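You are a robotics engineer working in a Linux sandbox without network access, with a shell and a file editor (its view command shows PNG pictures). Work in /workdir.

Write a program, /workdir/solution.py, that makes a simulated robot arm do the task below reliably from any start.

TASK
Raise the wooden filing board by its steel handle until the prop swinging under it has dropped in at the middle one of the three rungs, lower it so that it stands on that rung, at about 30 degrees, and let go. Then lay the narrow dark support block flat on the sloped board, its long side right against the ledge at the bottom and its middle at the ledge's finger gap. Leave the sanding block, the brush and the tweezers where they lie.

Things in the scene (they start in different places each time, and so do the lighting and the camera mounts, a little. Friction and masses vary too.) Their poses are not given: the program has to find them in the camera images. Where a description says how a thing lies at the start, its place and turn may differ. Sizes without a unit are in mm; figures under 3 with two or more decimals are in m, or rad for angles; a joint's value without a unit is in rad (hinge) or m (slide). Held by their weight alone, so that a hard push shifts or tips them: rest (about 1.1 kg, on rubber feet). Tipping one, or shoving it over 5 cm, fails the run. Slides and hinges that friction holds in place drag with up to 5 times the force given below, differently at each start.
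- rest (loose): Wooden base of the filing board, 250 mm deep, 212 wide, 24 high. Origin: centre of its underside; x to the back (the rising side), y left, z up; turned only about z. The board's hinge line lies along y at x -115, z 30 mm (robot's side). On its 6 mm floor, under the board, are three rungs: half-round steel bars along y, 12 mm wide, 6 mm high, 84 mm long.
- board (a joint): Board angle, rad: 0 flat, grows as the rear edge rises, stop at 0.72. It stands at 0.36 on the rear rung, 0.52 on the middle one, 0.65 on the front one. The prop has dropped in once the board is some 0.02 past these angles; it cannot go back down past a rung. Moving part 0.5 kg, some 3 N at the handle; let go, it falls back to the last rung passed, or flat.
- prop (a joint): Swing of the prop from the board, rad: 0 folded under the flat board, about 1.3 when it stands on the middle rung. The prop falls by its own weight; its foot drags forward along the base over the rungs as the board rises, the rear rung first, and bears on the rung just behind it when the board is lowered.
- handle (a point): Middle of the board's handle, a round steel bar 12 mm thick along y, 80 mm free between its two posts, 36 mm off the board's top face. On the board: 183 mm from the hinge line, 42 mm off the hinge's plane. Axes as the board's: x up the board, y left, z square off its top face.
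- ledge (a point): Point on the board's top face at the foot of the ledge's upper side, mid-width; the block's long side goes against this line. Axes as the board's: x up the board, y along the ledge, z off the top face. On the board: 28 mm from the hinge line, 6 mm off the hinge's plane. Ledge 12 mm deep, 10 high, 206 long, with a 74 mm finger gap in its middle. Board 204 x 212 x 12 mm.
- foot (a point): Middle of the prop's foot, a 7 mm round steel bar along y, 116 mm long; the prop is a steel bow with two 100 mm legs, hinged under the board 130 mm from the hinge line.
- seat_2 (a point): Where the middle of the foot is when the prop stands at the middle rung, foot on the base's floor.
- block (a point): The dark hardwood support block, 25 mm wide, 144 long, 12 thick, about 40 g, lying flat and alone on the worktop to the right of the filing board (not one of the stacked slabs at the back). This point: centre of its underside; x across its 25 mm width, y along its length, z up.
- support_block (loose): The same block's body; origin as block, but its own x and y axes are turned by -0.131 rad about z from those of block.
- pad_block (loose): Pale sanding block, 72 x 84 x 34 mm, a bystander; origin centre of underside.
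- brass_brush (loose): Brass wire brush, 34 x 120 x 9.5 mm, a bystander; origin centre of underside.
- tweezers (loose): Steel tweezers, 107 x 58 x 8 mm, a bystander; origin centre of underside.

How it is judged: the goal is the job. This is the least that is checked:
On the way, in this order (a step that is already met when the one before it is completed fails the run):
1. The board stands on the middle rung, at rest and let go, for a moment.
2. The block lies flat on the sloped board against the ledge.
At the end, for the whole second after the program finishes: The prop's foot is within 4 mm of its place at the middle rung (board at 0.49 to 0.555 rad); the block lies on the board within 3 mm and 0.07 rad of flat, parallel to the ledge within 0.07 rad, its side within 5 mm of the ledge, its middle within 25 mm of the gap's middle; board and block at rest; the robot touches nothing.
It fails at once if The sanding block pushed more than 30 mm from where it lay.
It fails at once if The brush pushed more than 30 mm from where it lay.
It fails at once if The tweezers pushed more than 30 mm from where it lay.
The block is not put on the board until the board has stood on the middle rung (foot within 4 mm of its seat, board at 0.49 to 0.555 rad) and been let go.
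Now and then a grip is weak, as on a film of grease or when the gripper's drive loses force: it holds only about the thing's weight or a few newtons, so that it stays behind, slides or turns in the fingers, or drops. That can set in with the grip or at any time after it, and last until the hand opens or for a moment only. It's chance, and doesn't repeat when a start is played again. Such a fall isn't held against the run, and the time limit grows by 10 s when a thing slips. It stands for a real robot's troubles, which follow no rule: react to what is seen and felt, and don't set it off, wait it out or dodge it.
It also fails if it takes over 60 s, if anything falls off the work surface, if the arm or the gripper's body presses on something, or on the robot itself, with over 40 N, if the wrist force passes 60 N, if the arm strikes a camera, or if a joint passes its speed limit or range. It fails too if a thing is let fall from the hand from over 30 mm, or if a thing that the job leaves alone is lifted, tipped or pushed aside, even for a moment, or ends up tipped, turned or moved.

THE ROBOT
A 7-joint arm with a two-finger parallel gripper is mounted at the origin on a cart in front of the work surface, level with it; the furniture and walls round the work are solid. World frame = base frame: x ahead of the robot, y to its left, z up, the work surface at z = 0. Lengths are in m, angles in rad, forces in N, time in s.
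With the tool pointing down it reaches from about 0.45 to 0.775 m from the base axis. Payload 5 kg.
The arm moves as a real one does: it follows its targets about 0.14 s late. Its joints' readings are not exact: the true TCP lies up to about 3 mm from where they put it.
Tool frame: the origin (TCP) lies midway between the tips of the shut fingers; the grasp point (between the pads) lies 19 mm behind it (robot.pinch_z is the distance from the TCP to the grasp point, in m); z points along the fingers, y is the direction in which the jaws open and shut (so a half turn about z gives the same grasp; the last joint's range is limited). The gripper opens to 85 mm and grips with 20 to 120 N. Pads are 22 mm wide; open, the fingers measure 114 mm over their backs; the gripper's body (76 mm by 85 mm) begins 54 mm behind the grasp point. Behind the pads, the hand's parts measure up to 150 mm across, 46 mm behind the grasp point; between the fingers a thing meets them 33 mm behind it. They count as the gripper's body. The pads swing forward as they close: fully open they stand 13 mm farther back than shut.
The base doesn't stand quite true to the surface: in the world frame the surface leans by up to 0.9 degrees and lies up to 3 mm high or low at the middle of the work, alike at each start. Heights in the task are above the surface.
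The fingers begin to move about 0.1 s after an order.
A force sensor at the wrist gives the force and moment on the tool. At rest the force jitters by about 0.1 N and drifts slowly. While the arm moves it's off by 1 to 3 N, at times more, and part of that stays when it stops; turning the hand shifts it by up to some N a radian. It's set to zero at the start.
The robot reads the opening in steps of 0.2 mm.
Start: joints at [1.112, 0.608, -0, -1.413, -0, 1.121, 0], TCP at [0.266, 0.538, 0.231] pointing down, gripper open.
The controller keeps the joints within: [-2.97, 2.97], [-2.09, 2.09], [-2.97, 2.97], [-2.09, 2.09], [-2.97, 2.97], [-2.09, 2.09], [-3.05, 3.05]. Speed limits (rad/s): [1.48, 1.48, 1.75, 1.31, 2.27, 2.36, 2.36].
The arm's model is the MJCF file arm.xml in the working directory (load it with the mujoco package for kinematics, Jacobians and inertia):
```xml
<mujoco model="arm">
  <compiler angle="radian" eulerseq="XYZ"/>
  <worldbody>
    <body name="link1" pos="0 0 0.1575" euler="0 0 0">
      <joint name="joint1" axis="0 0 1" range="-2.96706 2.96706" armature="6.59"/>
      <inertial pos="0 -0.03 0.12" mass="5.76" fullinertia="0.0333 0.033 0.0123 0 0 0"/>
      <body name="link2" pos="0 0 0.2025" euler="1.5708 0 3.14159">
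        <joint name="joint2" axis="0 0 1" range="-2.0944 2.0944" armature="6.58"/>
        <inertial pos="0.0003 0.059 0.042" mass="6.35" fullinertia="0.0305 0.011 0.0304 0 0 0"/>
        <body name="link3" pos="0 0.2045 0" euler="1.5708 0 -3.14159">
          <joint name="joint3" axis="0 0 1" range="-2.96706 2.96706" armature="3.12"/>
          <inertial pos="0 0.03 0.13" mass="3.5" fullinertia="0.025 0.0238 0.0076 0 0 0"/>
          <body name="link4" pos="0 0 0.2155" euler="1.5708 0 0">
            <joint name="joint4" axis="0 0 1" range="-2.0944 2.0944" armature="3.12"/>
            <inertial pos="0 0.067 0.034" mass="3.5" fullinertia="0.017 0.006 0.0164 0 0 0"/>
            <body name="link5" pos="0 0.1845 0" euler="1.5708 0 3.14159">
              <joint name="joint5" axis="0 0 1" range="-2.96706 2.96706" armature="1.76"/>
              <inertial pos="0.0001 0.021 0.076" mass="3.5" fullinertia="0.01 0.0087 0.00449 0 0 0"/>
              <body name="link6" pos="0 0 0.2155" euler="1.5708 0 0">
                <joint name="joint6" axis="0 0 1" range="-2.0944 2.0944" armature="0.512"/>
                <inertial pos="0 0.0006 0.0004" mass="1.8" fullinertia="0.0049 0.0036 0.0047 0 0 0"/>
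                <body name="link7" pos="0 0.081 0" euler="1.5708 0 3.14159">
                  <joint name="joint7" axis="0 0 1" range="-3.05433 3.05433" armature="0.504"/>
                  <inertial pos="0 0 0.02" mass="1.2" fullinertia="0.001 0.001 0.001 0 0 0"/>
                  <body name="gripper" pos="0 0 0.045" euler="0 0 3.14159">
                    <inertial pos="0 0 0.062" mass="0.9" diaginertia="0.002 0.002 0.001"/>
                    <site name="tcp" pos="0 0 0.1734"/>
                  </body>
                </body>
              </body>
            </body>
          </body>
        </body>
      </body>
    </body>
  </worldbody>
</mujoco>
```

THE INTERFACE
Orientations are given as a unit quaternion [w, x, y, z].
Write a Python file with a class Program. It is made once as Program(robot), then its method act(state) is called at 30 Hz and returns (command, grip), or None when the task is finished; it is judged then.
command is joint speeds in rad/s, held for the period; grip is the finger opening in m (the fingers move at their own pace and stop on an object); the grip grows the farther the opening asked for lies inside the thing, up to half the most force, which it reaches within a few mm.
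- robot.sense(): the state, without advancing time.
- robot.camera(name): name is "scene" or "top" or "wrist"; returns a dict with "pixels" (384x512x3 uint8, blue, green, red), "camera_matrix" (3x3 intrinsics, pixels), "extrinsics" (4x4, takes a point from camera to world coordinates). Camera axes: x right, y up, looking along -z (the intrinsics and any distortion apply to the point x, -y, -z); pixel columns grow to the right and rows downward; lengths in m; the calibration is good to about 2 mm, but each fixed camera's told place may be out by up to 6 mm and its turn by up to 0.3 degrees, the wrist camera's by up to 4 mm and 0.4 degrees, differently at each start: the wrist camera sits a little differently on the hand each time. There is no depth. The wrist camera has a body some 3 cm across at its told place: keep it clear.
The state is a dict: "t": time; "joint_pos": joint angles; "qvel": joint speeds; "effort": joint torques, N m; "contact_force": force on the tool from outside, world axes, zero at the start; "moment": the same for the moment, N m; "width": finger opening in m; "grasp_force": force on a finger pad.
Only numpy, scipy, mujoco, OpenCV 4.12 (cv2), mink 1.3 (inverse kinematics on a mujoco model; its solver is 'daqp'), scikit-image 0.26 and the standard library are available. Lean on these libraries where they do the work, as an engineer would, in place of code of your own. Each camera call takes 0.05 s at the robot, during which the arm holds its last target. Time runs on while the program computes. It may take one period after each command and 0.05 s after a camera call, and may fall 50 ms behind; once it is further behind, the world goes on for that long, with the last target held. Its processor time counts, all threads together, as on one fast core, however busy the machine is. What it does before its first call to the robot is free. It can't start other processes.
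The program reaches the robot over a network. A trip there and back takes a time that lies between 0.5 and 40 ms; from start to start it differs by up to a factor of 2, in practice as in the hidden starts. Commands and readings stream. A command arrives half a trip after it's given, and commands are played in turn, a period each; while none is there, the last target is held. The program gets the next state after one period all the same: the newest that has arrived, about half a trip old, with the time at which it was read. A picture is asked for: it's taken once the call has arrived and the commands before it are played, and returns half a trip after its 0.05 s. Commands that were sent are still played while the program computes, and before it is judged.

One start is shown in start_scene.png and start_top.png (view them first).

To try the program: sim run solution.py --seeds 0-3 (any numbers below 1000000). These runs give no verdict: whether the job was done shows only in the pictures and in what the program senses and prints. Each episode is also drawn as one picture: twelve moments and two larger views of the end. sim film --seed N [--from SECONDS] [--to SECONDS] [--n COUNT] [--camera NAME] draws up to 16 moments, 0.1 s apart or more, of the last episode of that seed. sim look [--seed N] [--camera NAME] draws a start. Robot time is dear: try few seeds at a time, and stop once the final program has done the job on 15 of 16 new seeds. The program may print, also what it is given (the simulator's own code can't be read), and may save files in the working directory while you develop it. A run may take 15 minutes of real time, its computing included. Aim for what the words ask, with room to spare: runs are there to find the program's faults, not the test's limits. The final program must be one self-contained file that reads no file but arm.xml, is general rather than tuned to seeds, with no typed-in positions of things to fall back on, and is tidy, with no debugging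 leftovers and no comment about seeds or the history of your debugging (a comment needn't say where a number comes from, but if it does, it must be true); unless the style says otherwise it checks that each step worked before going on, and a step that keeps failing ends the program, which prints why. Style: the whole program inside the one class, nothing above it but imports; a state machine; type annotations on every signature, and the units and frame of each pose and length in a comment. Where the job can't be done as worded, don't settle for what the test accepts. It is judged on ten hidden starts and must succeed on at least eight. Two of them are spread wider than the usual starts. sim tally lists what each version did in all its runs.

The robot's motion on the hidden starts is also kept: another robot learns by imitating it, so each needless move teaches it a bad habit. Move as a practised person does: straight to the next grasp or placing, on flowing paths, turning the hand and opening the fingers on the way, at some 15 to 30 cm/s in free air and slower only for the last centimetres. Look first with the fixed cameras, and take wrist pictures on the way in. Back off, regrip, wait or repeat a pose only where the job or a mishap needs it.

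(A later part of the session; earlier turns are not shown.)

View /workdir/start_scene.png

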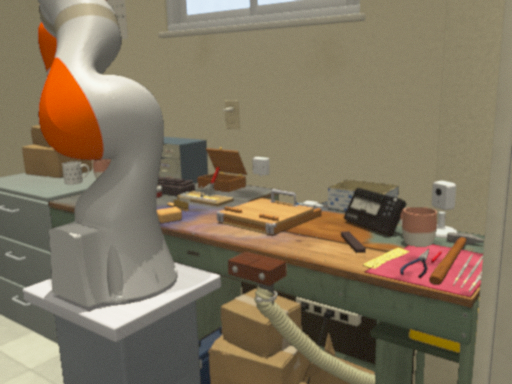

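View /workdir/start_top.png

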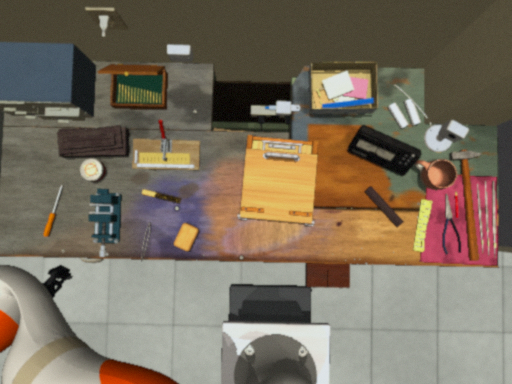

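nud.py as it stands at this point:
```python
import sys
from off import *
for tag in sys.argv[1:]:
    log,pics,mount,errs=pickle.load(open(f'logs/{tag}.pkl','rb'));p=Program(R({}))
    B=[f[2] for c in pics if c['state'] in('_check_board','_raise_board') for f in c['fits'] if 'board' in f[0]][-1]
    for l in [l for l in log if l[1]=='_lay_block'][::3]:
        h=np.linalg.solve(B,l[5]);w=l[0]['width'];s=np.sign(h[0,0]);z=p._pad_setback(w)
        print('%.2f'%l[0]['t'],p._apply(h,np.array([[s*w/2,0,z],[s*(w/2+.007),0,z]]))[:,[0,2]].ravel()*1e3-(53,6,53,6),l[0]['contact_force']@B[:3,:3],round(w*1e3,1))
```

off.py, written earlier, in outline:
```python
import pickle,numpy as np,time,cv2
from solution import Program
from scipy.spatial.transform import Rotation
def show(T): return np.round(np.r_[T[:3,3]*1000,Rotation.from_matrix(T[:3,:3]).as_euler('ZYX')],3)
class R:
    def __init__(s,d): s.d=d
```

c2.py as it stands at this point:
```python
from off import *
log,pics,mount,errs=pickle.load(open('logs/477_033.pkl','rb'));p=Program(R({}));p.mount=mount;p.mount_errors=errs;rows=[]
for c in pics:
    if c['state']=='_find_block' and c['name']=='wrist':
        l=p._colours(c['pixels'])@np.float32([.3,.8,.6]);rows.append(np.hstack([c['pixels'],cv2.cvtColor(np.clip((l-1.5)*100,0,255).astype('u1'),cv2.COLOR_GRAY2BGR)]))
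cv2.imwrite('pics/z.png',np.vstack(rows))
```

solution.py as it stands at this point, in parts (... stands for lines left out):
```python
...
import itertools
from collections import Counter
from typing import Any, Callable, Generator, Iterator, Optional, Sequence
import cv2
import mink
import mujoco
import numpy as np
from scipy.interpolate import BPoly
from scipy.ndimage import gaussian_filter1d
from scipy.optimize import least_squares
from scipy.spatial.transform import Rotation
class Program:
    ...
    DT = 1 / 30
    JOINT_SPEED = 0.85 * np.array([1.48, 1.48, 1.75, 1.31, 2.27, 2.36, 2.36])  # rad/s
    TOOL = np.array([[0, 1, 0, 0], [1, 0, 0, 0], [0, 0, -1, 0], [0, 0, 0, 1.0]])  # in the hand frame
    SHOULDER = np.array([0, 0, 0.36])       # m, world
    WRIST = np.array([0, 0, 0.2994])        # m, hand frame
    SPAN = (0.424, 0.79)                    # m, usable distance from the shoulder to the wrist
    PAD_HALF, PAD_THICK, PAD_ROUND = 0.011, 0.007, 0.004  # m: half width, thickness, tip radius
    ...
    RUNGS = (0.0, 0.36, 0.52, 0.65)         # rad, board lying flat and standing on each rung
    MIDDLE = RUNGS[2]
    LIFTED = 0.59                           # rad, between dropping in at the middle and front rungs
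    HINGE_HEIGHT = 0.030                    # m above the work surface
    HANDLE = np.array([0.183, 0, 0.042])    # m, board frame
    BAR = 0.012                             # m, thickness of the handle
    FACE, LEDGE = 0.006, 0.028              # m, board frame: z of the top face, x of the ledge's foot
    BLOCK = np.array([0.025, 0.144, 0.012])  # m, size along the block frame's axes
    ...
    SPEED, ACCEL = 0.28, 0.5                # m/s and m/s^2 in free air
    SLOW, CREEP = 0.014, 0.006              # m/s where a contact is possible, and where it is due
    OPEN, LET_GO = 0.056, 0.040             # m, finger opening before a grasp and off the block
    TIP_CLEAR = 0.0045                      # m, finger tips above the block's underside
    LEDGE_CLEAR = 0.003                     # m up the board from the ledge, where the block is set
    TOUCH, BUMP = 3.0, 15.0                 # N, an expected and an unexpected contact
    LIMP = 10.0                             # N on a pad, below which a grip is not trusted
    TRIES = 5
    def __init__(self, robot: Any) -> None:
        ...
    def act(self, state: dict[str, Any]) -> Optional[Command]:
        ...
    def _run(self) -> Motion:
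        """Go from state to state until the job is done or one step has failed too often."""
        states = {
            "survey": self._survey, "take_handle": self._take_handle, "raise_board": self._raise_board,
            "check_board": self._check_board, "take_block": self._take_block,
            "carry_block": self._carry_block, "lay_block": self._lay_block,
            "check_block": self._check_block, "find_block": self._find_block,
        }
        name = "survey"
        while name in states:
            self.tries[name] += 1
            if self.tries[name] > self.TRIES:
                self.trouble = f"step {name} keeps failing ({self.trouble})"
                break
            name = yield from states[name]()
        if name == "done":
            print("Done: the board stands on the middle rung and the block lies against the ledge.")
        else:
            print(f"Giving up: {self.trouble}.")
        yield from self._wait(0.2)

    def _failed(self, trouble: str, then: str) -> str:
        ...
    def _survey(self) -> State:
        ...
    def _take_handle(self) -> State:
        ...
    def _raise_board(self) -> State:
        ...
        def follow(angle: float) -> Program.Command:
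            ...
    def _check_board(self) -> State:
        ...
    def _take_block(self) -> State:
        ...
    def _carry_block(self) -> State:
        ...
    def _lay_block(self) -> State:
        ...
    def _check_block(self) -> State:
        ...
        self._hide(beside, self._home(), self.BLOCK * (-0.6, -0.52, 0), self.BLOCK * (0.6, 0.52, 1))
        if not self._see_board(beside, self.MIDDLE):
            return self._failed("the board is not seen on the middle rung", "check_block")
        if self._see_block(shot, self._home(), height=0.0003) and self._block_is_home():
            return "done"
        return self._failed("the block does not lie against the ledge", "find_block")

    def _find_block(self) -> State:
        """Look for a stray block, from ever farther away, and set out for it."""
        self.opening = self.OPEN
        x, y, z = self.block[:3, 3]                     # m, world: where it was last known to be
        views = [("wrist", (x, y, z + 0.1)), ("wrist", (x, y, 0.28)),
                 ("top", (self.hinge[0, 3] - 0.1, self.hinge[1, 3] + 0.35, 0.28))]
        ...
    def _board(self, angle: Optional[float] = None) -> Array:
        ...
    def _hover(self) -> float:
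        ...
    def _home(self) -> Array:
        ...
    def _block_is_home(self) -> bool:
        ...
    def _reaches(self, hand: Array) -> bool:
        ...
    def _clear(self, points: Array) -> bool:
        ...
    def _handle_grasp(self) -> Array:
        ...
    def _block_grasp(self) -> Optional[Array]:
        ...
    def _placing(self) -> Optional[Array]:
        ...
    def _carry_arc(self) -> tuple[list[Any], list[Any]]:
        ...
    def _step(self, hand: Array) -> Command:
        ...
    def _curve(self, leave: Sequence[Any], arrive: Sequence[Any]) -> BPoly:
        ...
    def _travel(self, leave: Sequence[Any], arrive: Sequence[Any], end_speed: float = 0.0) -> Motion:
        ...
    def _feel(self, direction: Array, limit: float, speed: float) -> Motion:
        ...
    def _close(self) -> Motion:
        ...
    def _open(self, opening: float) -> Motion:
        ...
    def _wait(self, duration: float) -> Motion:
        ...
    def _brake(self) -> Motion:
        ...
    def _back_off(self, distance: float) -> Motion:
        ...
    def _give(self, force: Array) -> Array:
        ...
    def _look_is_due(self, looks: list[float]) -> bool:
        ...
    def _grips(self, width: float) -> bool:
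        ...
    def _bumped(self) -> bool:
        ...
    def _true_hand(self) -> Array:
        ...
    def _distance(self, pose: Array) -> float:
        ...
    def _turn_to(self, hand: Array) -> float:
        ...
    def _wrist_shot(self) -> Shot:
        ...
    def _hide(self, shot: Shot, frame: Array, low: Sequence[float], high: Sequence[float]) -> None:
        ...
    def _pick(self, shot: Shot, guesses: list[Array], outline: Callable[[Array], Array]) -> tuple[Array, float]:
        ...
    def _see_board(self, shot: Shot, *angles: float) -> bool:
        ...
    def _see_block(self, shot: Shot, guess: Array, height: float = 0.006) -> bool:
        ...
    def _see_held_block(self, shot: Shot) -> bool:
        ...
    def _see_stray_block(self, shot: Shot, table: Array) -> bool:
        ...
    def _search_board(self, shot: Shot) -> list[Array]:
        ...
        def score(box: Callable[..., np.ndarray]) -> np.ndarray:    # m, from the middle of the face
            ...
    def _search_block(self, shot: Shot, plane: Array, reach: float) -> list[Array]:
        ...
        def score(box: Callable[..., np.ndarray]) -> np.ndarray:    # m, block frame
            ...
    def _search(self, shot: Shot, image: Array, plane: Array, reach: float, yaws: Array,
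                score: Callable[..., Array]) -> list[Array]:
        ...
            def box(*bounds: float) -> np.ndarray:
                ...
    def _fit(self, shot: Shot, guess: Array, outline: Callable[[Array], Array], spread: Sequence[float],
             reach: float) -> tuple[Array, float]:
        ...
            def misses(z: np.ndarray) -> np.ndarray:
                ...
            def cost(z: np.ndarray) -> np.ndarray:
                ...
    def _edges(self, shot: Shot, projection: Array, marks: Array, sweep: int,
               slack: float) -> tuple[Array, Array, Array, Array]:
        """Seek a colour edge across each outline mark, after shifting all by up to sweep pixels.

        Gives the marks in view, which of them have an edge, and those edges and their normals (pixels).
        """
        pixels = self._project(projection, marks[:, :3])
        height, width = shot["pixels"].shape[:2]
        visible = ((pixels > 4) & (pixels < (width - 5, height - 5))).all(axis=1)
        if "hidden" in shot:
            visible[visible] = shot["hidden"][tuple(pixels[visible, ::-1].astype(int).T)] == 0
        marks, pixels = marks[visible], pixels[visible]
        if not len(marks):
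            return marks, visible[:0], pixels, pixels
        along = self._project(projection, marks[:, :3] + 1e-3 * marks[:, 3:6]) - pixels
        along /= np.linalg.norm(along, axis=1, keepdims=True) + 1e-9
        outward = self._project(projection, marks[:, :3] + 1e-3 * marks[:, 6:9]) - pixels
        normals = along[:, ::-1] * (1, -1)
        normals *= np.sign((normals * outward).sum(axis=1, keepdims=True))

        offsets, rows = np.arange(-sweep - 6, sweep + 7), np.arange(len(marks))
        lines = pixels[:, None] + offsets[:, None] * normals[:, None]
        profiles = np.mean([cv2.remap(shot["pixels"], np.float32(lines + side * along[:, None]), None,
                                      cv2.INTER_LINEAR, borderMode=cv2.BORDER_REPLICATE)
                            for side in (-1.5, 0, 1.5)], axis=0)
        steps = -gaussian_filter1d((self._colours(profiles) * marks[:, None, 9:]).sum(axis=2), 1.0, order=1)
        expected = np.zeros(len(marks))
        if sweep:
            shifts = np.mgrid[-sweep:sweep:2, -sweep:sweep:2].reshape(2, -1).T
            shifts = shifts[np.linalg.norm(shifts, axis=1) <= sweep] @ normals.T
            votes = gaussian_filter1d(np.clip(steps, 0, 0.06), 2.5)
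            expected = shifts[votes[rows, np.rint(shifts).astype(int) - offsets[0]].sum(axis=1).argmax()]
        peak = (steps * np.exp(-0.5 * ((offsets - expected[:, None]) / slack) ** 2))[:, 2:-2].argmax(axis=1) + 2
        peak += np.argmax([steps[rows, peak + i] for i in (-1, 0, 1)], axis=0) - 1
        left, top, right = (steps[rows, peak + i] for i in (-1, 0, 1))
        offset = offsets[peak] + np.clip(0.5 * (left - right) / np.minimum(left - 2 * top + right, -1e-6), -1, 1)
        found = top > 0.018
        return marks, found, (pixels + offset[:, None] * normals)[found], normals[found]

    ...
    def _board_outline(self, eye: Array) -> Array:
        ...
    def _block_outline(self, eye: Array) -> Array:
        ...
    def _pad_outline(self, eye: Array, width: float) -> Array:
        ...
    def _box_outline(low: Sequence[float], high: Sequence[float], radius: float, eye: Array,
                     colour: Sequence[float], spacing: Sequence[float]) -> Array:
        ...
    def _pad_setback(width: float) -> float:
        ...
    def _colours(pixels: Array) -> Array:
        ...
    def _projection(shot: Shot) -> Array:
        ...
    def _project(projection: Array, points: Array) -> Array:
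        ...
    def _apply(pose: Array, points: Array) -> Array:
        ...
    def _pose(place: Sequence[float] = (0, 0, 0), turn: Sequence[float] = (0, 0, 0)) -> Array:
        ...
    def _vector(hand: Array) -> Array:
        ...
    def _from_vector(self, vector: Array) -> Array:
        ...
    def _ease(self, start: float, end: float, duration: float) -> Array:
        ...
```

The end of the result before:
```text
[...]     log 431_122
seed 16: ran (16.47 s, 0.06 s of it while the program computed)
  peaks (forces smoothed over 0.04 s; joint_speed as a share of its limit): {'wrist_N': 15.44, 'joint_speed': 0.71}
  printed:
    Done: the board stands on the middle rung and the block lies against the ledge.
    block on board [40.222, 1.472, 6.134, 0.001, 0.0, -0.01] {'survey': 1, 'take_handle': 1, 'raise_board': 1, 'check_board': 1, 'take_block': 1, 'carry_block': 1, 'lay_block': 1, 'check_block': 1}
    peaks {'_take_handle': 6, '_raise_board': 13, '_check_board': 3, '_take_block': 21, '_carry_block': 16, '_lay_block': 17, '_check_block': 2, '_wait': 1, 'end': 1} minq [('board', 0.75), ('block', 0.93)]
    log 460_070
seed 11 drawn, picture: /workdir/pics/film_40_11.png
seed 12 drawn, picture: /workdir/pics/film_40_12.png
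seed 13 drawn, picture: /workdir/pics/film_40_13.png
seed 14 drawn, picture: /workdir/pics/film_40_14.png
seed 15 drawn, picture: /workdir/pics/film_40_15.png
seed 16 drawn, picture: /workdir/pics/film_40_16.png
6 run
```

```bash
cd /workdir; for t in 431_120 437_118 460_083; do python3 rep.py $t | grep -v block_outline; python3 nud.py $t | sed -n '3,20p' | awk 'NR%2'; done; python3 rep.py 431_122 | head -12; python3 - <<'E'
import pickle,cv2,numpy as np
from off import *
p=Program(R({}));ims=[]
for t in('431_122','437_118','431_120'):
    log,pics,_,_=pickle.load(open(f'logs/{t}.pkl','rb'))
    for c in pics[2:5]:
        d=c['pixels'].copy()
        for n,g,T,q,E,h in c['fits']:
            if 'board' in n:
                for u in p._project(p._projection(dict(c,extrinsics=E))@T,p._board_outline(np.linalg.solve(T,E[:,3])[:3])[:,:3]):cv2.circle(d,tuple(np.rint(u).astype(int)),1,(0,255,0) if q>.6 else (0,0,255),-1)
                break
        ims.append(d)
cv2.imwrite('pics/z.png',np.vstack([np.hstack(ims[i:i+3]) for i in(0,3,6)]))
E
```

View /workdir/pics/z.png

```text
mount [[-0.0, -3.1, 0.4], [-0.0, -3.0, 0.5], [0.1, -3.2, -0.2], [0.0, -3.2, 0.1], [0.1, -3.3, 0.0]]
 0.00               _board_outline  0.91 [431.198 120.202  30.187  -0.19    0.      0.   ] d [-0.151  2.373  0.187  0.02   0.     0.   ]
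 2.23 _take_handle  _board_outline  0.60 [440.159 121.592  36.416  -0.187  -0.037  -0.003] d [ 8.537  3.056  6.229  0.003 -0.037 -0.004]
 2.72 _take_handle  _board_outline  0.60 [437.376 120.867  29.96   -0.194   0.019   0.011] d [ 5.942  1.818 -0.227 -0.004  0.019  0.01 ]
 7.25 _check_board  _board_outline  0.76 [437.742 120.525  32.557  -0.204   0.01   -0.003] d [ 1.622 -0.237  2.075 -0.002 -0.008 -0.016]
15.52 _check_block  _board_outline  0.81 [437.978 120.006  31.571  -0.194   0.026   0.007] d [-0.189 -0.459 -1.025  0.003  0.016  0.013]
12.38 [ 3.945  6.817 10.632  4.748] [-0.447 -0.102 -0.155] 24.6
12.58 [ 3.836  5.477 10.523  3.408] [-0.227 -0.175 -0.259] 24.6
12.78 [ 3.831  4.269 10.518  2.201] [-0.34   0.005 -0.514] 24.6
12.98 [ 3.831  3.068 10.518  0.999] [-0.355 -0.132 -0.222] 24.6
13.18 [ 3.793  1.883 10.48  -0.186] [-0.839  0.183  2.33 ] 24.6
13.38 [ 3.733  1.586 10.42  -0.484] [-0.373 -0.162 -0.521] 24.6
13.58 [ 4.035  2.603 10.722  0.535] [ 0.206 -0.339  0.366] 30.4
13.78 [3.055 3.455 9.742 1.387] [-0.449  0.378  0.537] 38.7
13.98 [1.529 3.806 8.217 1.737] [0.142 0.035 0.052] 40.0
mount [[-1.5, 1.2, 3.7], [-1.5, 1.2, 3.5], [-1.4, 1.0, 3.3], [-1.4, 1.0, 3.3], [-1.4, 1.2, 3.4]]
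 0.00               _board_outline  0.89 [437.593 118.274  29.991  -0.135  -0.      0.   ] d [ 0.678 -1.546 -0.009  0.005 -0.     0.   ]
 2.23 _take_handle  _board_outline  0.83 [432.039 112.895  31.04   -0.131   0.021  -0.005] d [-4.778 -6.079  1.049  0.004  0.021 -0.005]
 2.73 _take_handle  _board_outline  0.82 [433.965 114.189  33.205  -0.137   0.03    0.002] d [ 1.697  1.523  2.208 -0.006  0.009  0.007]
 7.36 _check_board  _board_outline  0.70 [435.329 115.191  32.287  -0.139   0.017   0.009] d [ 0.639  1.178 -1.383 -0.005 -0.013  0.006]
 7.36 _check_board  _board_outline  0.71 [435.439 115.206  32.43   -0.139   0.015   0.009] d [ 0.623  1.208 -1.399 -0.005  0.115  0.005]
 7.36 _check_board  _board_outline  0.72 [435.127 115.122  31.993  -0.138   0.021   0.006] d [ 0.574  1.081 -1.479 -0.003 -0.168  0.004]
 7.36 _check_board  _board_outline  0.15 [418.322 105.003  17.598  -0.134   0.022  -0.01 ] d [-13.769 -11.262 -16.008   0.003  -0.008  -0.012]
14.82 _check_block  _board_outline  0.81 [434.478 113.27   32.022  -0.135   0.04    0.014] d [-0.625 -2.023  0.062  0.001  0.022  0.006]
12.15 [ 4.294 49.532 11.149 50.952] [-0.012 -0.189 -0.231] 22.9
12.35 [ 4.895 48.221 11.749 49.64 ] [ 0.04  -0.145 -0.742] 22.9
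12.55 [ 5.494 47.167 12.349 48.586] [-0.185  0.079 -0.44 ] 22.9
12.75 [ 5.529 46.962 12.383 48.379] [-0.764  0.066  0.782] 22.9
12.95 [ 6.018 48.084 12.873 49.504] [ 0.041 -0.133 -0.392] 30.4
13.15 [ 4.485 48.178 11.339 49.597] [-0.372 -0.045 -0.284] 38.7
13.35 [ 2.91  47.681  9.764 49.1  ] [ 0.098  0.215 -0.134] 40.0
13.55 [ 1.814 47.075  8.668 48.494] [ 0.406 -0.288  0.459] 40.0
mount [[0.9, -0.3, 2.4], [1.0, -0.3, 2.5], [1.1, -0.7, 2.0], [0.9, -0.3, 2.4], [0.9, -0.2, 2.6]]
 0.00               _board_outline  0.95 [460.778  83.702  30.073  -0.095  -0.      0.   ] d [ 1.265  1.76   0.073 -0.025 -0.     0.   ]
 2.42 _take_handle  _board_outline  0.86 [455.179  82.822  34.097  -0.1     0.008  -0.004] d [-5.49  -1.409  4.025 -0.005  0.008 -0.004]
 2.94 _take_handle  _board_outline  0.87 [454.407  83.141  32.051  -0.104   0.021   0.009] d [-0.784  0.247 -2.052 -0.004  0.014  0.013]
 7.53 _check_board  _board_outline  0.86 [454.744  83.548  31.036  -0.102   0.015   0.011] d [-0.231  0.432 -1.034  0.001 -0.007  0.003]
15.21 _check_block  _board_outline  0.88 [454.964  81.681  30.673  -0.1     0.015   0.017] d [ 0.193 -1.839 -0.5   -0.001  0.     0.007]
12.14 [ 4.168  7.425 10.931  5.621] [-0.56  -0.303 -0.852] 24.6
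12.34 [ 4.027  5.937 10.792  4.136] [-0.579 -0.151 -0.645] 24.6
12.54 [ 3.995  4.73  10.76   2.93 ] [-0.954 -0.164  1.116] 24.6
12.74 [ 3.946  3.545 10.71   1.744] [-0.979 -0.063  1.439] 24.6
12.94 [ 3.948  2.344 10.712  0.543] [-0.833 -0.071  1.646] 24.6
13.14 [ 4.193  2.871 10.958  1.072] [-0.006 -0.432  0.012] 25.5
13.34 [ 3.87   3.724 10.635  1.925] [-0.405 -0.109  0.367] 33.0
13.54 [2.702 4.514 9.467 2.714] [-0.428 -0.449 -0.291] 39.8
13.74 [1.415 4.469 8.177 2.661] [ 0.155 -0.131 -0.156] 40.0
mount [[-4.6, -0.1, 2.6], [-4.6, -0.1, 2.6], [-4.6, -0.2, 2.3], [-4.6, -0.1, 2.5], [-4.6, -0.1, 2.5]]
 0.00               _board_outline  0.91 [431.554 122.713  30.069  -0.185   0.      0.   ] d [-0.326  0.903  0.069  0.025  0.     0.   ]
 0.00               _block_outline  1.00 [ 485.713 -186.36    -0.009    1.013   -0.       0.   ] d [-0.222 -3.995 -0.009  0.023 -0.     0.   ]
 2.19 _take_handle  _board_outline  0.52 [432.306 118.69   36.783  -0.179  -0.037   0.006] d [ 1.477 -3.816  6.714  0.006 -0.037  0.006]
 2.72 _take_handle  _board_outline  0.59 [429.827 118.612  30.49   -0.186   0.021  -0.008] d [-0.944 -4.349  0.42  -0.001  0.021 -0.008]
 4.22 _check_board  _board_outline  0.76 [428.571 119.353  34.819  -0.202   0.021   0.   ] d [-2.316 -3.851  4.749 -0.017  0.021  0.   ]
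 4.88 _take_handle  _board_outline  0.84 [428.268 119.266  32.448  -0.187   0.032   0.006] d [-0.229 -0.146 -2.376  0.015  0.011  0.005]
 5.42 _take_handle  _board_outline  0.51 [428.81  119.983  32.145  -0.186   0.033  -0.002] d [ 0.408  0.804 -0.295  0.001  0.001 -0.008]
10.08 _check_board  _board_outline  0.70 [429.546 119.486  34.299  -0.201   0.019   0.007] d [ 1.94   0.465  1.063 -0.012 -0.013 -0.005]
10.08 _check_board  _board_outline  0.71 [429.692 119.42   34.574  -0.202   0.016   0.009] d [ 2.347  0.429  0.937 -0.014  0.114 -0.006]
10.08 _check_board  _board_outline  0.68 [429.272 119.684  33.748  -0.2     0.024   0.005] d [ 1.278  0.606  0.935 -0.011 -0.168 -0.005]
10.08 _check_board  _board_outline  0.18 [414.291 128.383  17.004  -0.209   0.028  -0.003] d [-14.927   6.263 -15.967  -0.021  -0.004  -0.008]
```

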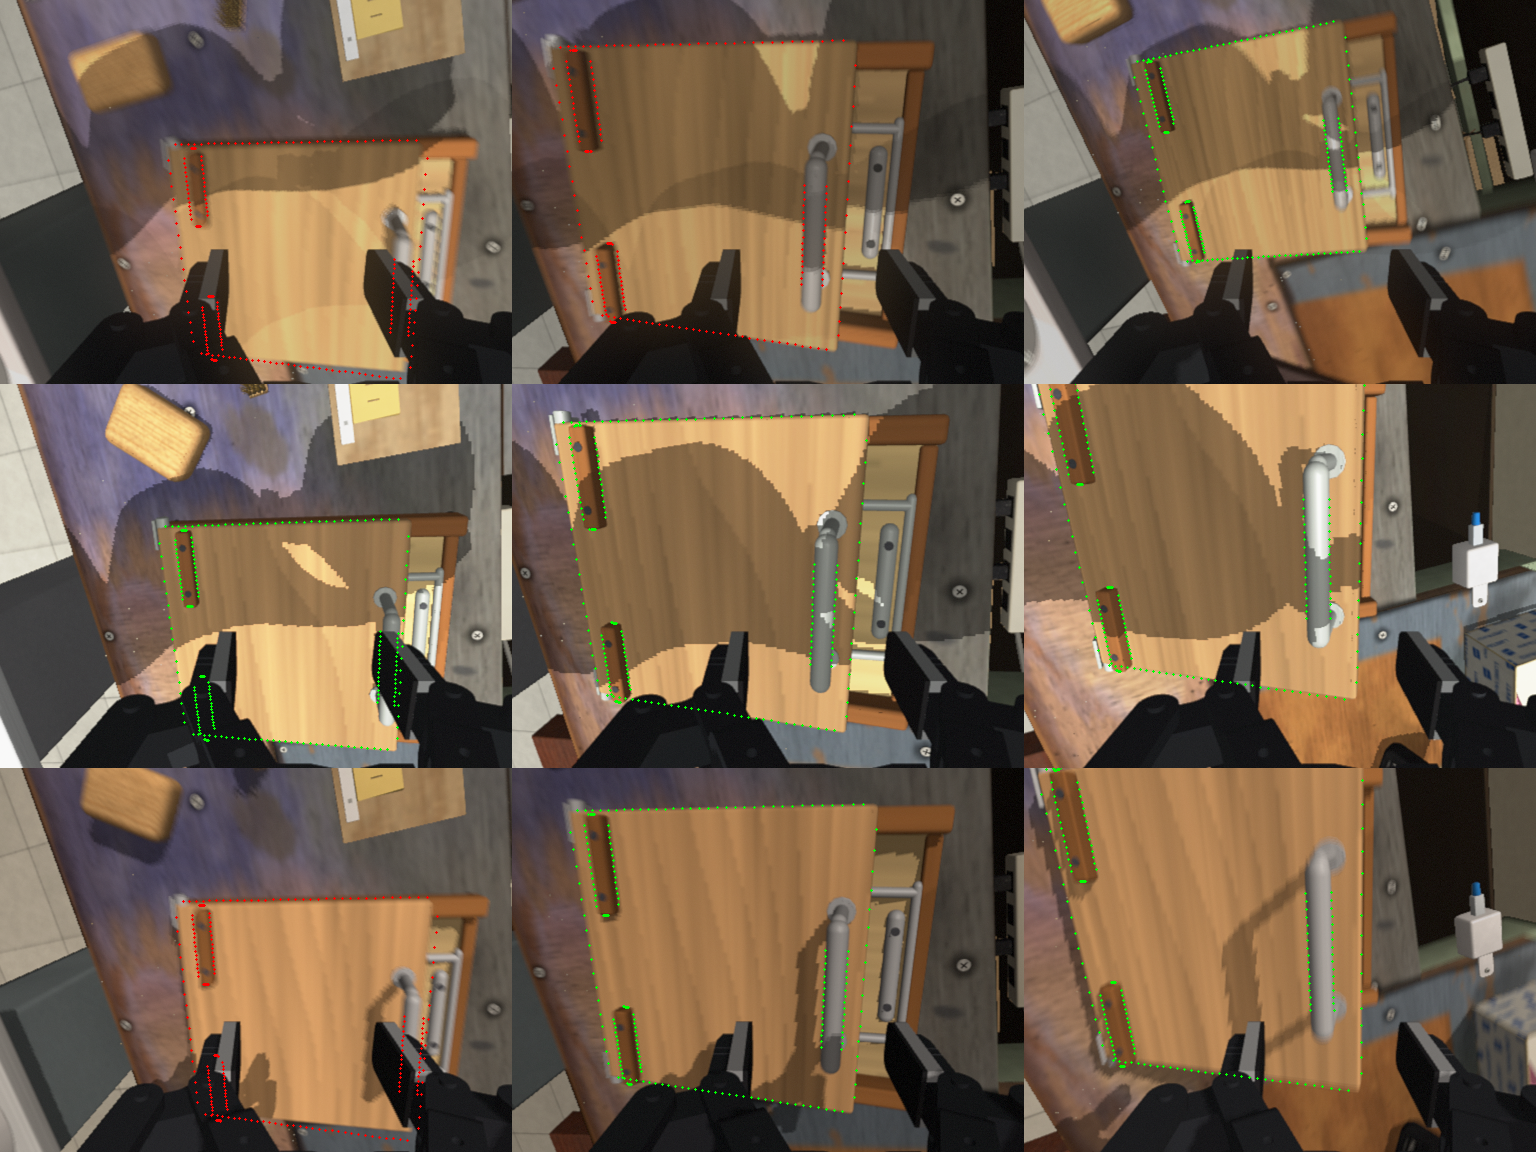

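```bash
cd /workdir; cat > pl.py <<'E'
import glob
from off import *
rows=[]
for f in sorted(glob.glob('logs/*.pkl')):
    log,pics,mount,errs=pickle.load(open(f,'rb'));p=Program(R({}));p.mount=mount;p.mount_errors=(errs*5)[:5]
    cs=[c for c in pics if c['state']=='_take_block'][:2];z=[]
    for c in cs:
        p.robot.d['wrist']=c;p.sensed=c['sensed'];s=p._wrist_shot();g=[g for g in c['fits'] if 'block' in g[0]][0][2]
        T,q=p._fit(s,g,p._block_outline,(.01,.01,.006,.01,.005,.06),.01);z.append(T[2,3]*1e3)
    c=[c for c in pics if c['state']=='_carry_block'][0];p.robot.d['wrist']=c;p.sensed=c['sensed'];s=p._wrist_shot()
    Th,q=p._fit(s,c['fits'][0][1],p._block_outline,(.0005,.005,.003,.1,.005,.01),.012);hz=np.linalg.solve(s['hand'],Th)[2,3]*1e3
    tz=[l for l in log if l[1]=='_carry_block'][0][5][2,3]*1e3
    w=lambda st:np.median([l[0]['width'] for l in log if l[1]==st][:15])*1e3
    r=[l for l in log if l[1]=='_raise_board'];i=np.argmax([l[0]['contact_force'][2]>6 and j>30 for j,l in enumerate(r)])
    rows.append([*T[:2,3]*1e3,*z,tz+hz,w('_raise_board'),w('_carry_block'),log[0][0]['width']*1e3,log[40][0]['width']*1e3,r[i][4],*np.median(errs,0)*1e3]);print(f[5:12],end=' ')
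rows=np.array(rows);A=np.c_[rows[:,:2],np.ones(len(rows))];k=np.linalg.lstsq(A,rows[:,3],rcond=None)[0];print('\n',k);rows[:,2:5]-=(A@k)[:,None];np.set_printoptions(precision=2);print(rows)
E
python3 pl.py
```

```text
419_034 426_073 431_062 431_099 431_120 431_122 432_066 437_096 437_118 444_068 448_116 454_028 457_021 460_070 460_083 477_033 483_028 
 [-0.001  0.014  2.196]
[[ 401.19 -272.69   -2.39   -0.02    0.12   10.06   25.47   85.39   56.07    0.52    0.08   -0.21    3.86]
 [ 517.05 -151.08    1.33    1.16    0.8    10.06   22.68   85.39   56.07    0.51   -0.07   -2.4     0.69]
 [ 453.21 -172.32    0.99    1.17    0.77   10.06   22.68   85.39   56.07    0.51   -0.93    0.08   -2.91]
 [ 443.01 -112.81   -1.73   -0.42   -0.88   10.06   23.33   85.39   56.07    0.49    0.25   -2.41    1.79]
 [ 433.93 -223.84   -1.98   -2.06   -1.25   10.06   24.4    85.39   56.07    0.51    0.05   -3.19    0.11]
 [ 484.29 -188.88   -1.29   -2.15   -0.43   10.06   23.11   85.39   56.07    0.51   -4.6    -0.12    2.51]
 [ 480.71 -268.18    0.97    0.86    0.2    10.06   23.33   85.39   56.07    0.5    -3.84   -1.83    1.26]
 [ 504.95 -318.15    1.36    1.01   -6.51   10.06   22.9    85.39   56.07    0.53   -2.18   -0.23    2.1 ]
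 [ 465.64 -207.18    0.12    0.3    -0.04   10.06   22.9    85.39   56.07    0.51   -1.45    1.18    3.35]
 [ 525.68 -238.8     0.03    0.26   -9.01   10.06   22.9    85.39   56.07    0.51   -3.62   -2.58   -0.72]
 [ 445.59 -202.91   -2.52   -1.33   -1.09   10.06   23.11   85.39   56.07    0.51   -0.52   -2.99    0.8 ]
 [ 399.78 -211.37   -0.82    0.59    0.34   10.06   22.9    85.39   56.07    0.51   -0.91   -0.02    2.28]
 [ 404.09 -296.86    0.03    0.08   -0.17   10.06   22.9    85.39   56.07    0.51   -0.18    2.48   -0.35]
 [ 427.07 -250.92    1.57    1.47    1.51   10.06   22.68   85.39   56.07    0.51   -1.66   -2.89    2.05]
 [ 459.08 -215.31    0.49   -0.06   -0.04   10.06   24.4    85.39   56.07    0.51    0.95   -0.32    2.42]
 [ 505.54 -292.67   -0.86   -1.74   -7.     10.06   23.11   85.39   56.07    0.52   -2.52   -1.11    2.14]
 [ 458.19 -161.1     0.74    0.89    0.47   10.06   22.68   85.39   56.07    0.52    0.6    -0.8     0.91]]
```

```bash
cd /workdir; python3 - <<'E'
import pickle,numpy as np
for t in('431_120','460_083','437_118'):
    log,pics,_,_=pickle.load(open(f'logs/{t}.pkl','rb'))
    print(t,[(round(l[0]['t'],1),round(l[0]['width']*1e3,1),round(l[0]['grasp_force'],1)) for l in log if l[1] in('_carry_block','_lay_block')][::6],[round(c['sensed']['t'],1) for c in pics if c['state']=='_carry_block'])
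E
python3 rep.py 460_083 | grep block
```

View /workdir/pics/f.png

```text
431_120 [(9.8, 23.1, 58.4), (10.0, 24.4, 19.9), (10.2, 24.6, 14.6), (10.4, 24.6, 14.6), (10.6, 24.6, 14.6), (10.8, 24.6, 14.6), (11.0, 24.6, 14.6), (11.2, 24.6, 14.6), (11.4, 24.6, 14.6), (11.6, 24.6, 14.6), (11.9, 24.6, 14.6), (12.1, 24.6, 14.6), (12.3, 24.6, 14.6), (12.5, 24.6, 14.6), (12.7, 24.6, 14.6), (12.9, 24.6, 14.6), (13.1, 24.6, 14.6), (13.3, 24.6, 14.8), (13.5, 26.5, 0.2), (13.7, 35.1, 0.0), (13.9, 40.0, 0.0), (14.1, 40.0, 0.0), (14.3, 40.0, 0.9)] [11.7]
460_083 [(9.9, 22.9, 58.3), (10.1, 24.2, 21.6), (10.3, 24.6, 13.5), (10.5, 24.6, 13.5), (10.7, 24.6, 13.5), (10.9, 24.6, 13.5), (11.1, 24.6, 13.5), (11.3, 24.6, 13.5), (11.6, 24.6, 13.5), (11.8, 24.6, 13.5), (12.0, 24.6, 13.5), (12.2, 24.6, 13.5), (12.4, 24.6, 13.5), (12.6, 24.6, 13.8), (12.8, 24.6, 13.5), (13.0, 24.6, 13.5), (13.2, 26.1, 0.0), (13.4, 34.5, 0.0), (13.6, 40.0, 0.0), (13.8, 40.0, 0.0), (14.0, 40.0, 0.0)] [11.4]
437_118 [(9.8, 22.9, 58.2), (9.9, 22.9, 58.8), (10.2, 22.9, 58.8), (10.3, 22.9, 58.8), (10.6, 22.9, 58.8), (10.8, 22.9, 58.8), (10.9, 22.9, 58.8), (11.2, 22.9, 58.8), (11.3, 22.9, 58.8), (11.6, 22.9, 58.8), (11.8, 22.9, 58.8), (12.0, 22.9, 58.8), (12.2, 22.9, 58.8), (12.4, 22.9, 58.8), (12.6, 22.9, 59.7), (12.8, 25.5, 0.0), (13.0, 33.4, 0.0), (13.2, 39.8, 0.0), (13.4, 40.0, 0.0), (13.6, 40.0, 1.6)] [11.4]
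 0.00               _block_outline  0.99 [ 463.903 -214.817   -0.038    3.096   -0.      -0.   ] d [ 1.285 -3.556 -0.038  0.036 -0.    -0.   ]
 8.51 _take_block   _block_outline  0.95 [ 458.713 -214.918   -0.517    3.09    -0.      -0.001] d [ 5.18   0.338 -0.479 -0.006 -0.    -0.   ]
 8.93 _take_block   _block_outline  0.96 [ 459.107 -215.354   -1.509    3.088   -0.001   -0.008] d [-0.416  0.416 -0.992 -0.002 -0.001 -0.008]
11.43 _carry_block  _block_outline  1.00 [484.261  48.28  105.068   3.041   0.202  -0.019] d [ 0.069  0.389  0.318 -0.001  0.    -0.009]
15.21 _check_block  _board_outline  0.88 [454.964  81.681  30.673  -0.1     0.015   0.017] d [ 0.193 -1.839 -0.5   -0.001  0.     0.007]
15.21 _check_block  _block_outline  1.00 [487.291  80.202  55.534  -0.11   -0.505   0.016] d [-0.207  2.195  0.078 -0.001 -0.    -0.004]
```

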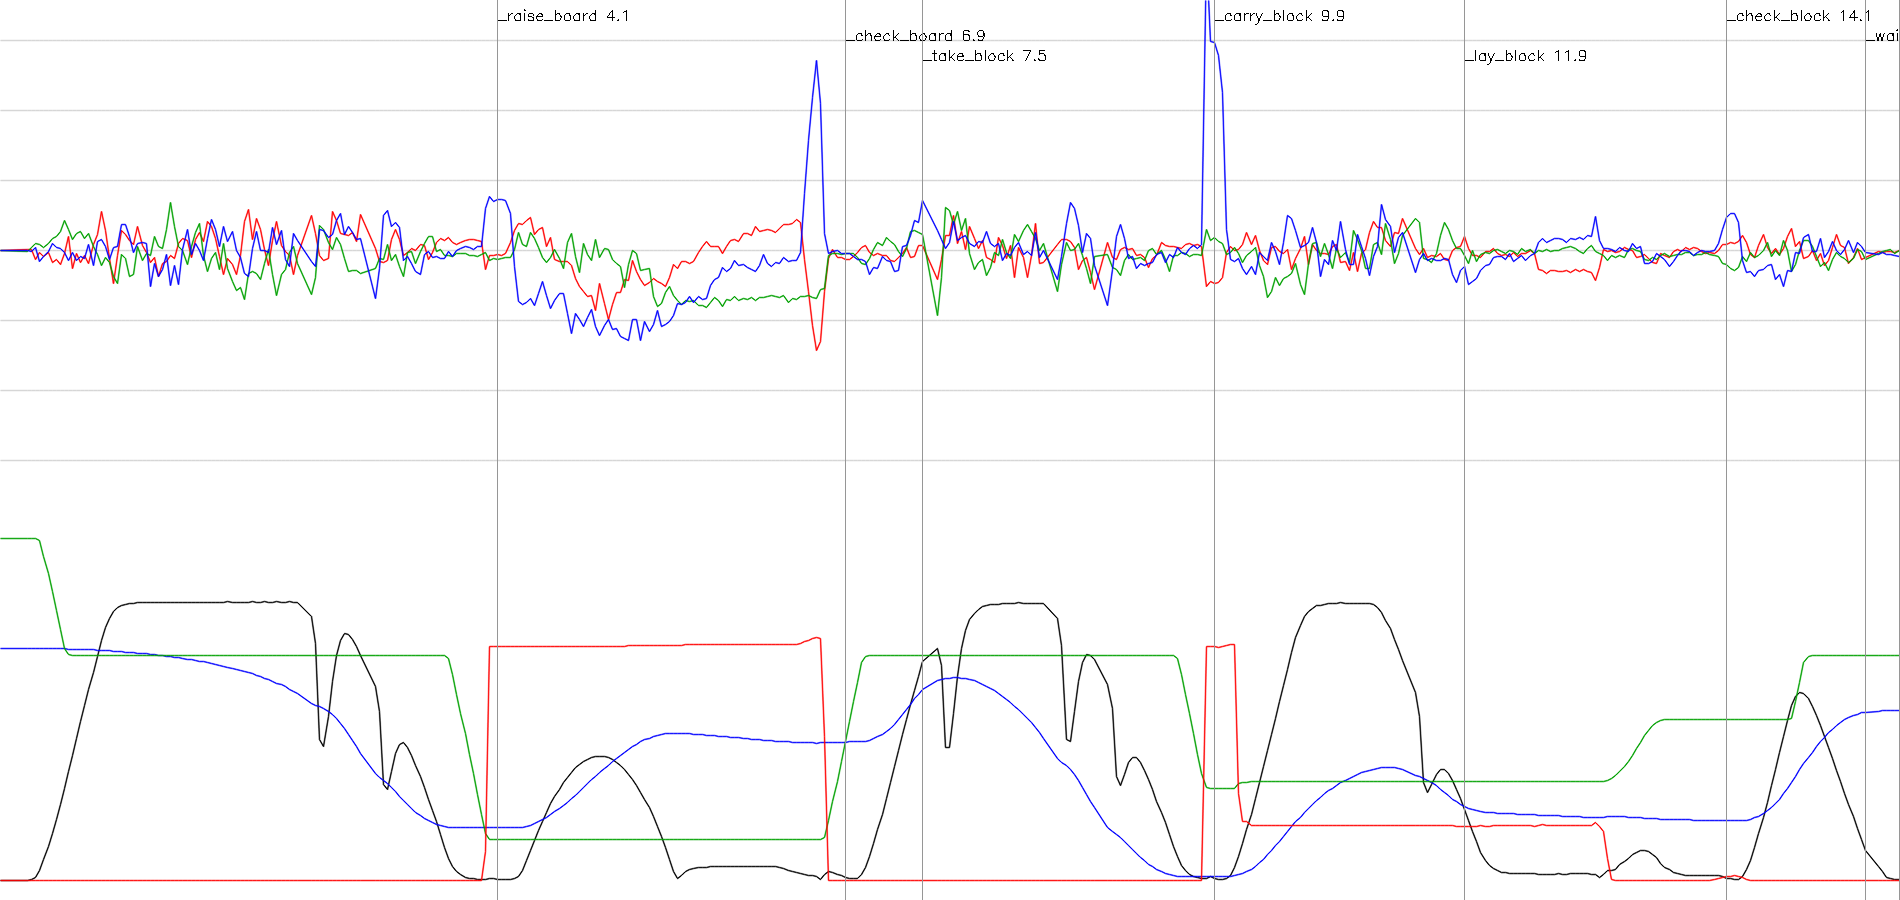

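```bash
cd /workdir; cat > q.py <<'E'
import glob,sys,types
from off import *
src=open('solution.py').read()
for thr,tol in(('0.018','1.2'),('0.010','1.5'),('0.008','1.8')):
    m=types.ModuleType('m');exec(src.replace('top > 0.018','top > '+thr).replace('< 1.2','< '+tol),m.__dict__);Q={}
    for f in sorted(glob.glob('logs/*.pkl')):
        log,pics,mount,errs=pickle.load(open(f,'rb'));p=m.Program(R({}));p.mount=mount;p.mount_errors=(errs*5)[:5];H=pics[1]['fits'][0][2];n=0
        for c in pics[2:]:
            if c['name']!='wrist':continue
            p.robot.d['wrist']=c;p.sensed=c['sensed'];s=p._wrist_shot();st=c['state'];fs=[g for g in c['fits'] if 'board' in g[0]];sp=(0.01,0.01,0.01,0.015,0.025,0.03)
            if st=='_take_handle':
                n+=1
                if n==2:
                    H,q=p._fit(s,H,p._board_outline,sp,.02);Q.setdefault('handle',[]).append(q)
                    Q.setdefault('handle dmm',[]).append(np.linalg.norm(p._apply(H,p.HANDLE)-p._apply(fs[0][2],p.HANDLE))*1e3)
            if st=='_check_board':
                a=min(p.RUNGS,key=lambda a:abs(a+show(max(fs,key=lambda g:g[3])[2])[4]))
                for b in p.RUNGS:
                    g=H@p._pose(turn=(0,-b,0))
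                    if p._apply(g,p.HANDLE)[2]>s['hand'][2,3]:continue
                    T,q=p._fit(s,g,p._board_outline,sp,.02)
                    if b==a:Q.setdefault('rung',[]).append(q)
                    elif abs(np.linalg.solve(g,T)[2,0])<.065:Q.setdefault('WRONG rung',[]).append(q)
            if st in('_find_block','_take_block','_check_block'):
                for g in c['fits']:
                    if 'block' in g[0] and (g[3]>.88 or g[3]<.66):Q.setdefault('block' if g[3]>.88 else 'WRONG block',[]).append(p._fit(s,g[1],p._block_outline,(.01,.01,.006,.05,.005,.06),.02)[1])
    print(thr,tol)
    for k,v in Q.items():print('  ',k,len(v),np.sort(v)[::-1 if 'WRONG' in k or 'dmm' in k else 1][:6])
E
python3 q.py; sim tally
```

```text
0.018 1.2
   handle 17 [0.589 0.633 0.729 0.799 0.818 0.847]
   handle dmm 17 [15.668  0.418  0.324  0.315  0.204  0.199]
   WRONG rung 13 [0.245 0.215 0.189 0.187 0.187 0.184]
   rung 20 [0.695 0.706 0.725 0.744 0.746 0.759]
   block 68 [0.901 0.902 0.925 0.946 0.946 0.948]
   WRONG block 28 [0.635 0.554 0.547 0.533 0.5   0.5  ]
0.010 1.5
   handle 17 [0.662 0.713 0.763 0.818 0.831 0.881]
   handle dmm 17 [15.656  0.822  0.525  0.428  0.3    0.271]
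   WRONG rung 18 [0.365 0.313 0.284 0.284 0.283 0.278]
   rung 20 [0.782 0.783 0.798 0.812 0.813 0.813]
   block 68 [0.914 0.925 0.946 0.948 0.953 0.957]
   WRONG block 28 [0.707 0.587 0.543 0.542 0.539 0.534]
0.008 1.8
   handle 17 [0.712 0.743 0.772 0.818 0.84  0.899]
   handle dmm 17 [15.667  2.445  1.144  0.534  0.5    0.3  ]
   WRONG rung 12 [0.412 0.411 0.36  0.357 0.336 0.326]
   rung 20 [0.798 0.813 0.828 0.836 0.843 0.846]
   block 68 [0.598 0.925 0.927 0.946 0.966 0.967]
   WRONG block 28 [0.772 0.641 0.568 0.565 0.557 0.556]
version 1, probe.py: 16 runs, on seeds 0-15; peak wrist force 0 N, highest fall 0 mm, largest shift of a thing to be left alone 0 mm
version 2, probe2.py: 2 runs, on seeds 0-1; peak wrist force 3 N, highest fall 0 mm, largest shift of a thing to be left alone 0 mm
version 3, t.py: 2 runs, on seeds 0-1; peak wrist force 47 N, highest fall 0 mm, largest shift of a thing to be left alone 0 mm
version 4, t.py: 4 runs, on seeds 2-5; peak wrist force 66 N, highest fall 0 mm, largest shift of a thing to be left alone 0 mm
version 5, t.py: 4 runs, on seeds 2-5; peak wrist force 21 N, highest fall 0 mm, largest shift of a thing to be left alone 0 mm
version 6, t1.py: 1 runs, on seeds 6; peak wrist force 28 N, highest fall 0 mm, largest shift of a thing to be left alone 0 mm
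version 7, t2.py: 1 runs, on seeds 7; peak wrist force 63 N, highest fall 32 mm, largest shift of a thing to be left alone 0 mm
version 8, t1.py: 1 runs, on seeds 8; peak wrist force 30 N, highest fall 54 mm, largest shift of a thing to be left alone 0 mm
version 9, t2.py: 1 runs, on seeds 7; peak wrist force 30 N, highest fall 32 mm, largest shift of a thing to be left alone 0 mm
version 10, t1.py: 1 runs, on seeds 10; peak wrist force 56 N, highest fall 39 mm, largest shift of a thing to be left alone 0 mm
version 11, t2.py: 1 runs, on seeds 9; peak wrist force 18 N, highest fall 19 mm, largest shift of a thing to be left alone 0 mm
version 12, t.py: 6 runs, on seeds 11-16; peak wrist force 16 N, highest fall 1 mm, largest shift of a thing to be left alone 0 mm
The program as it stands hasn't run.
```

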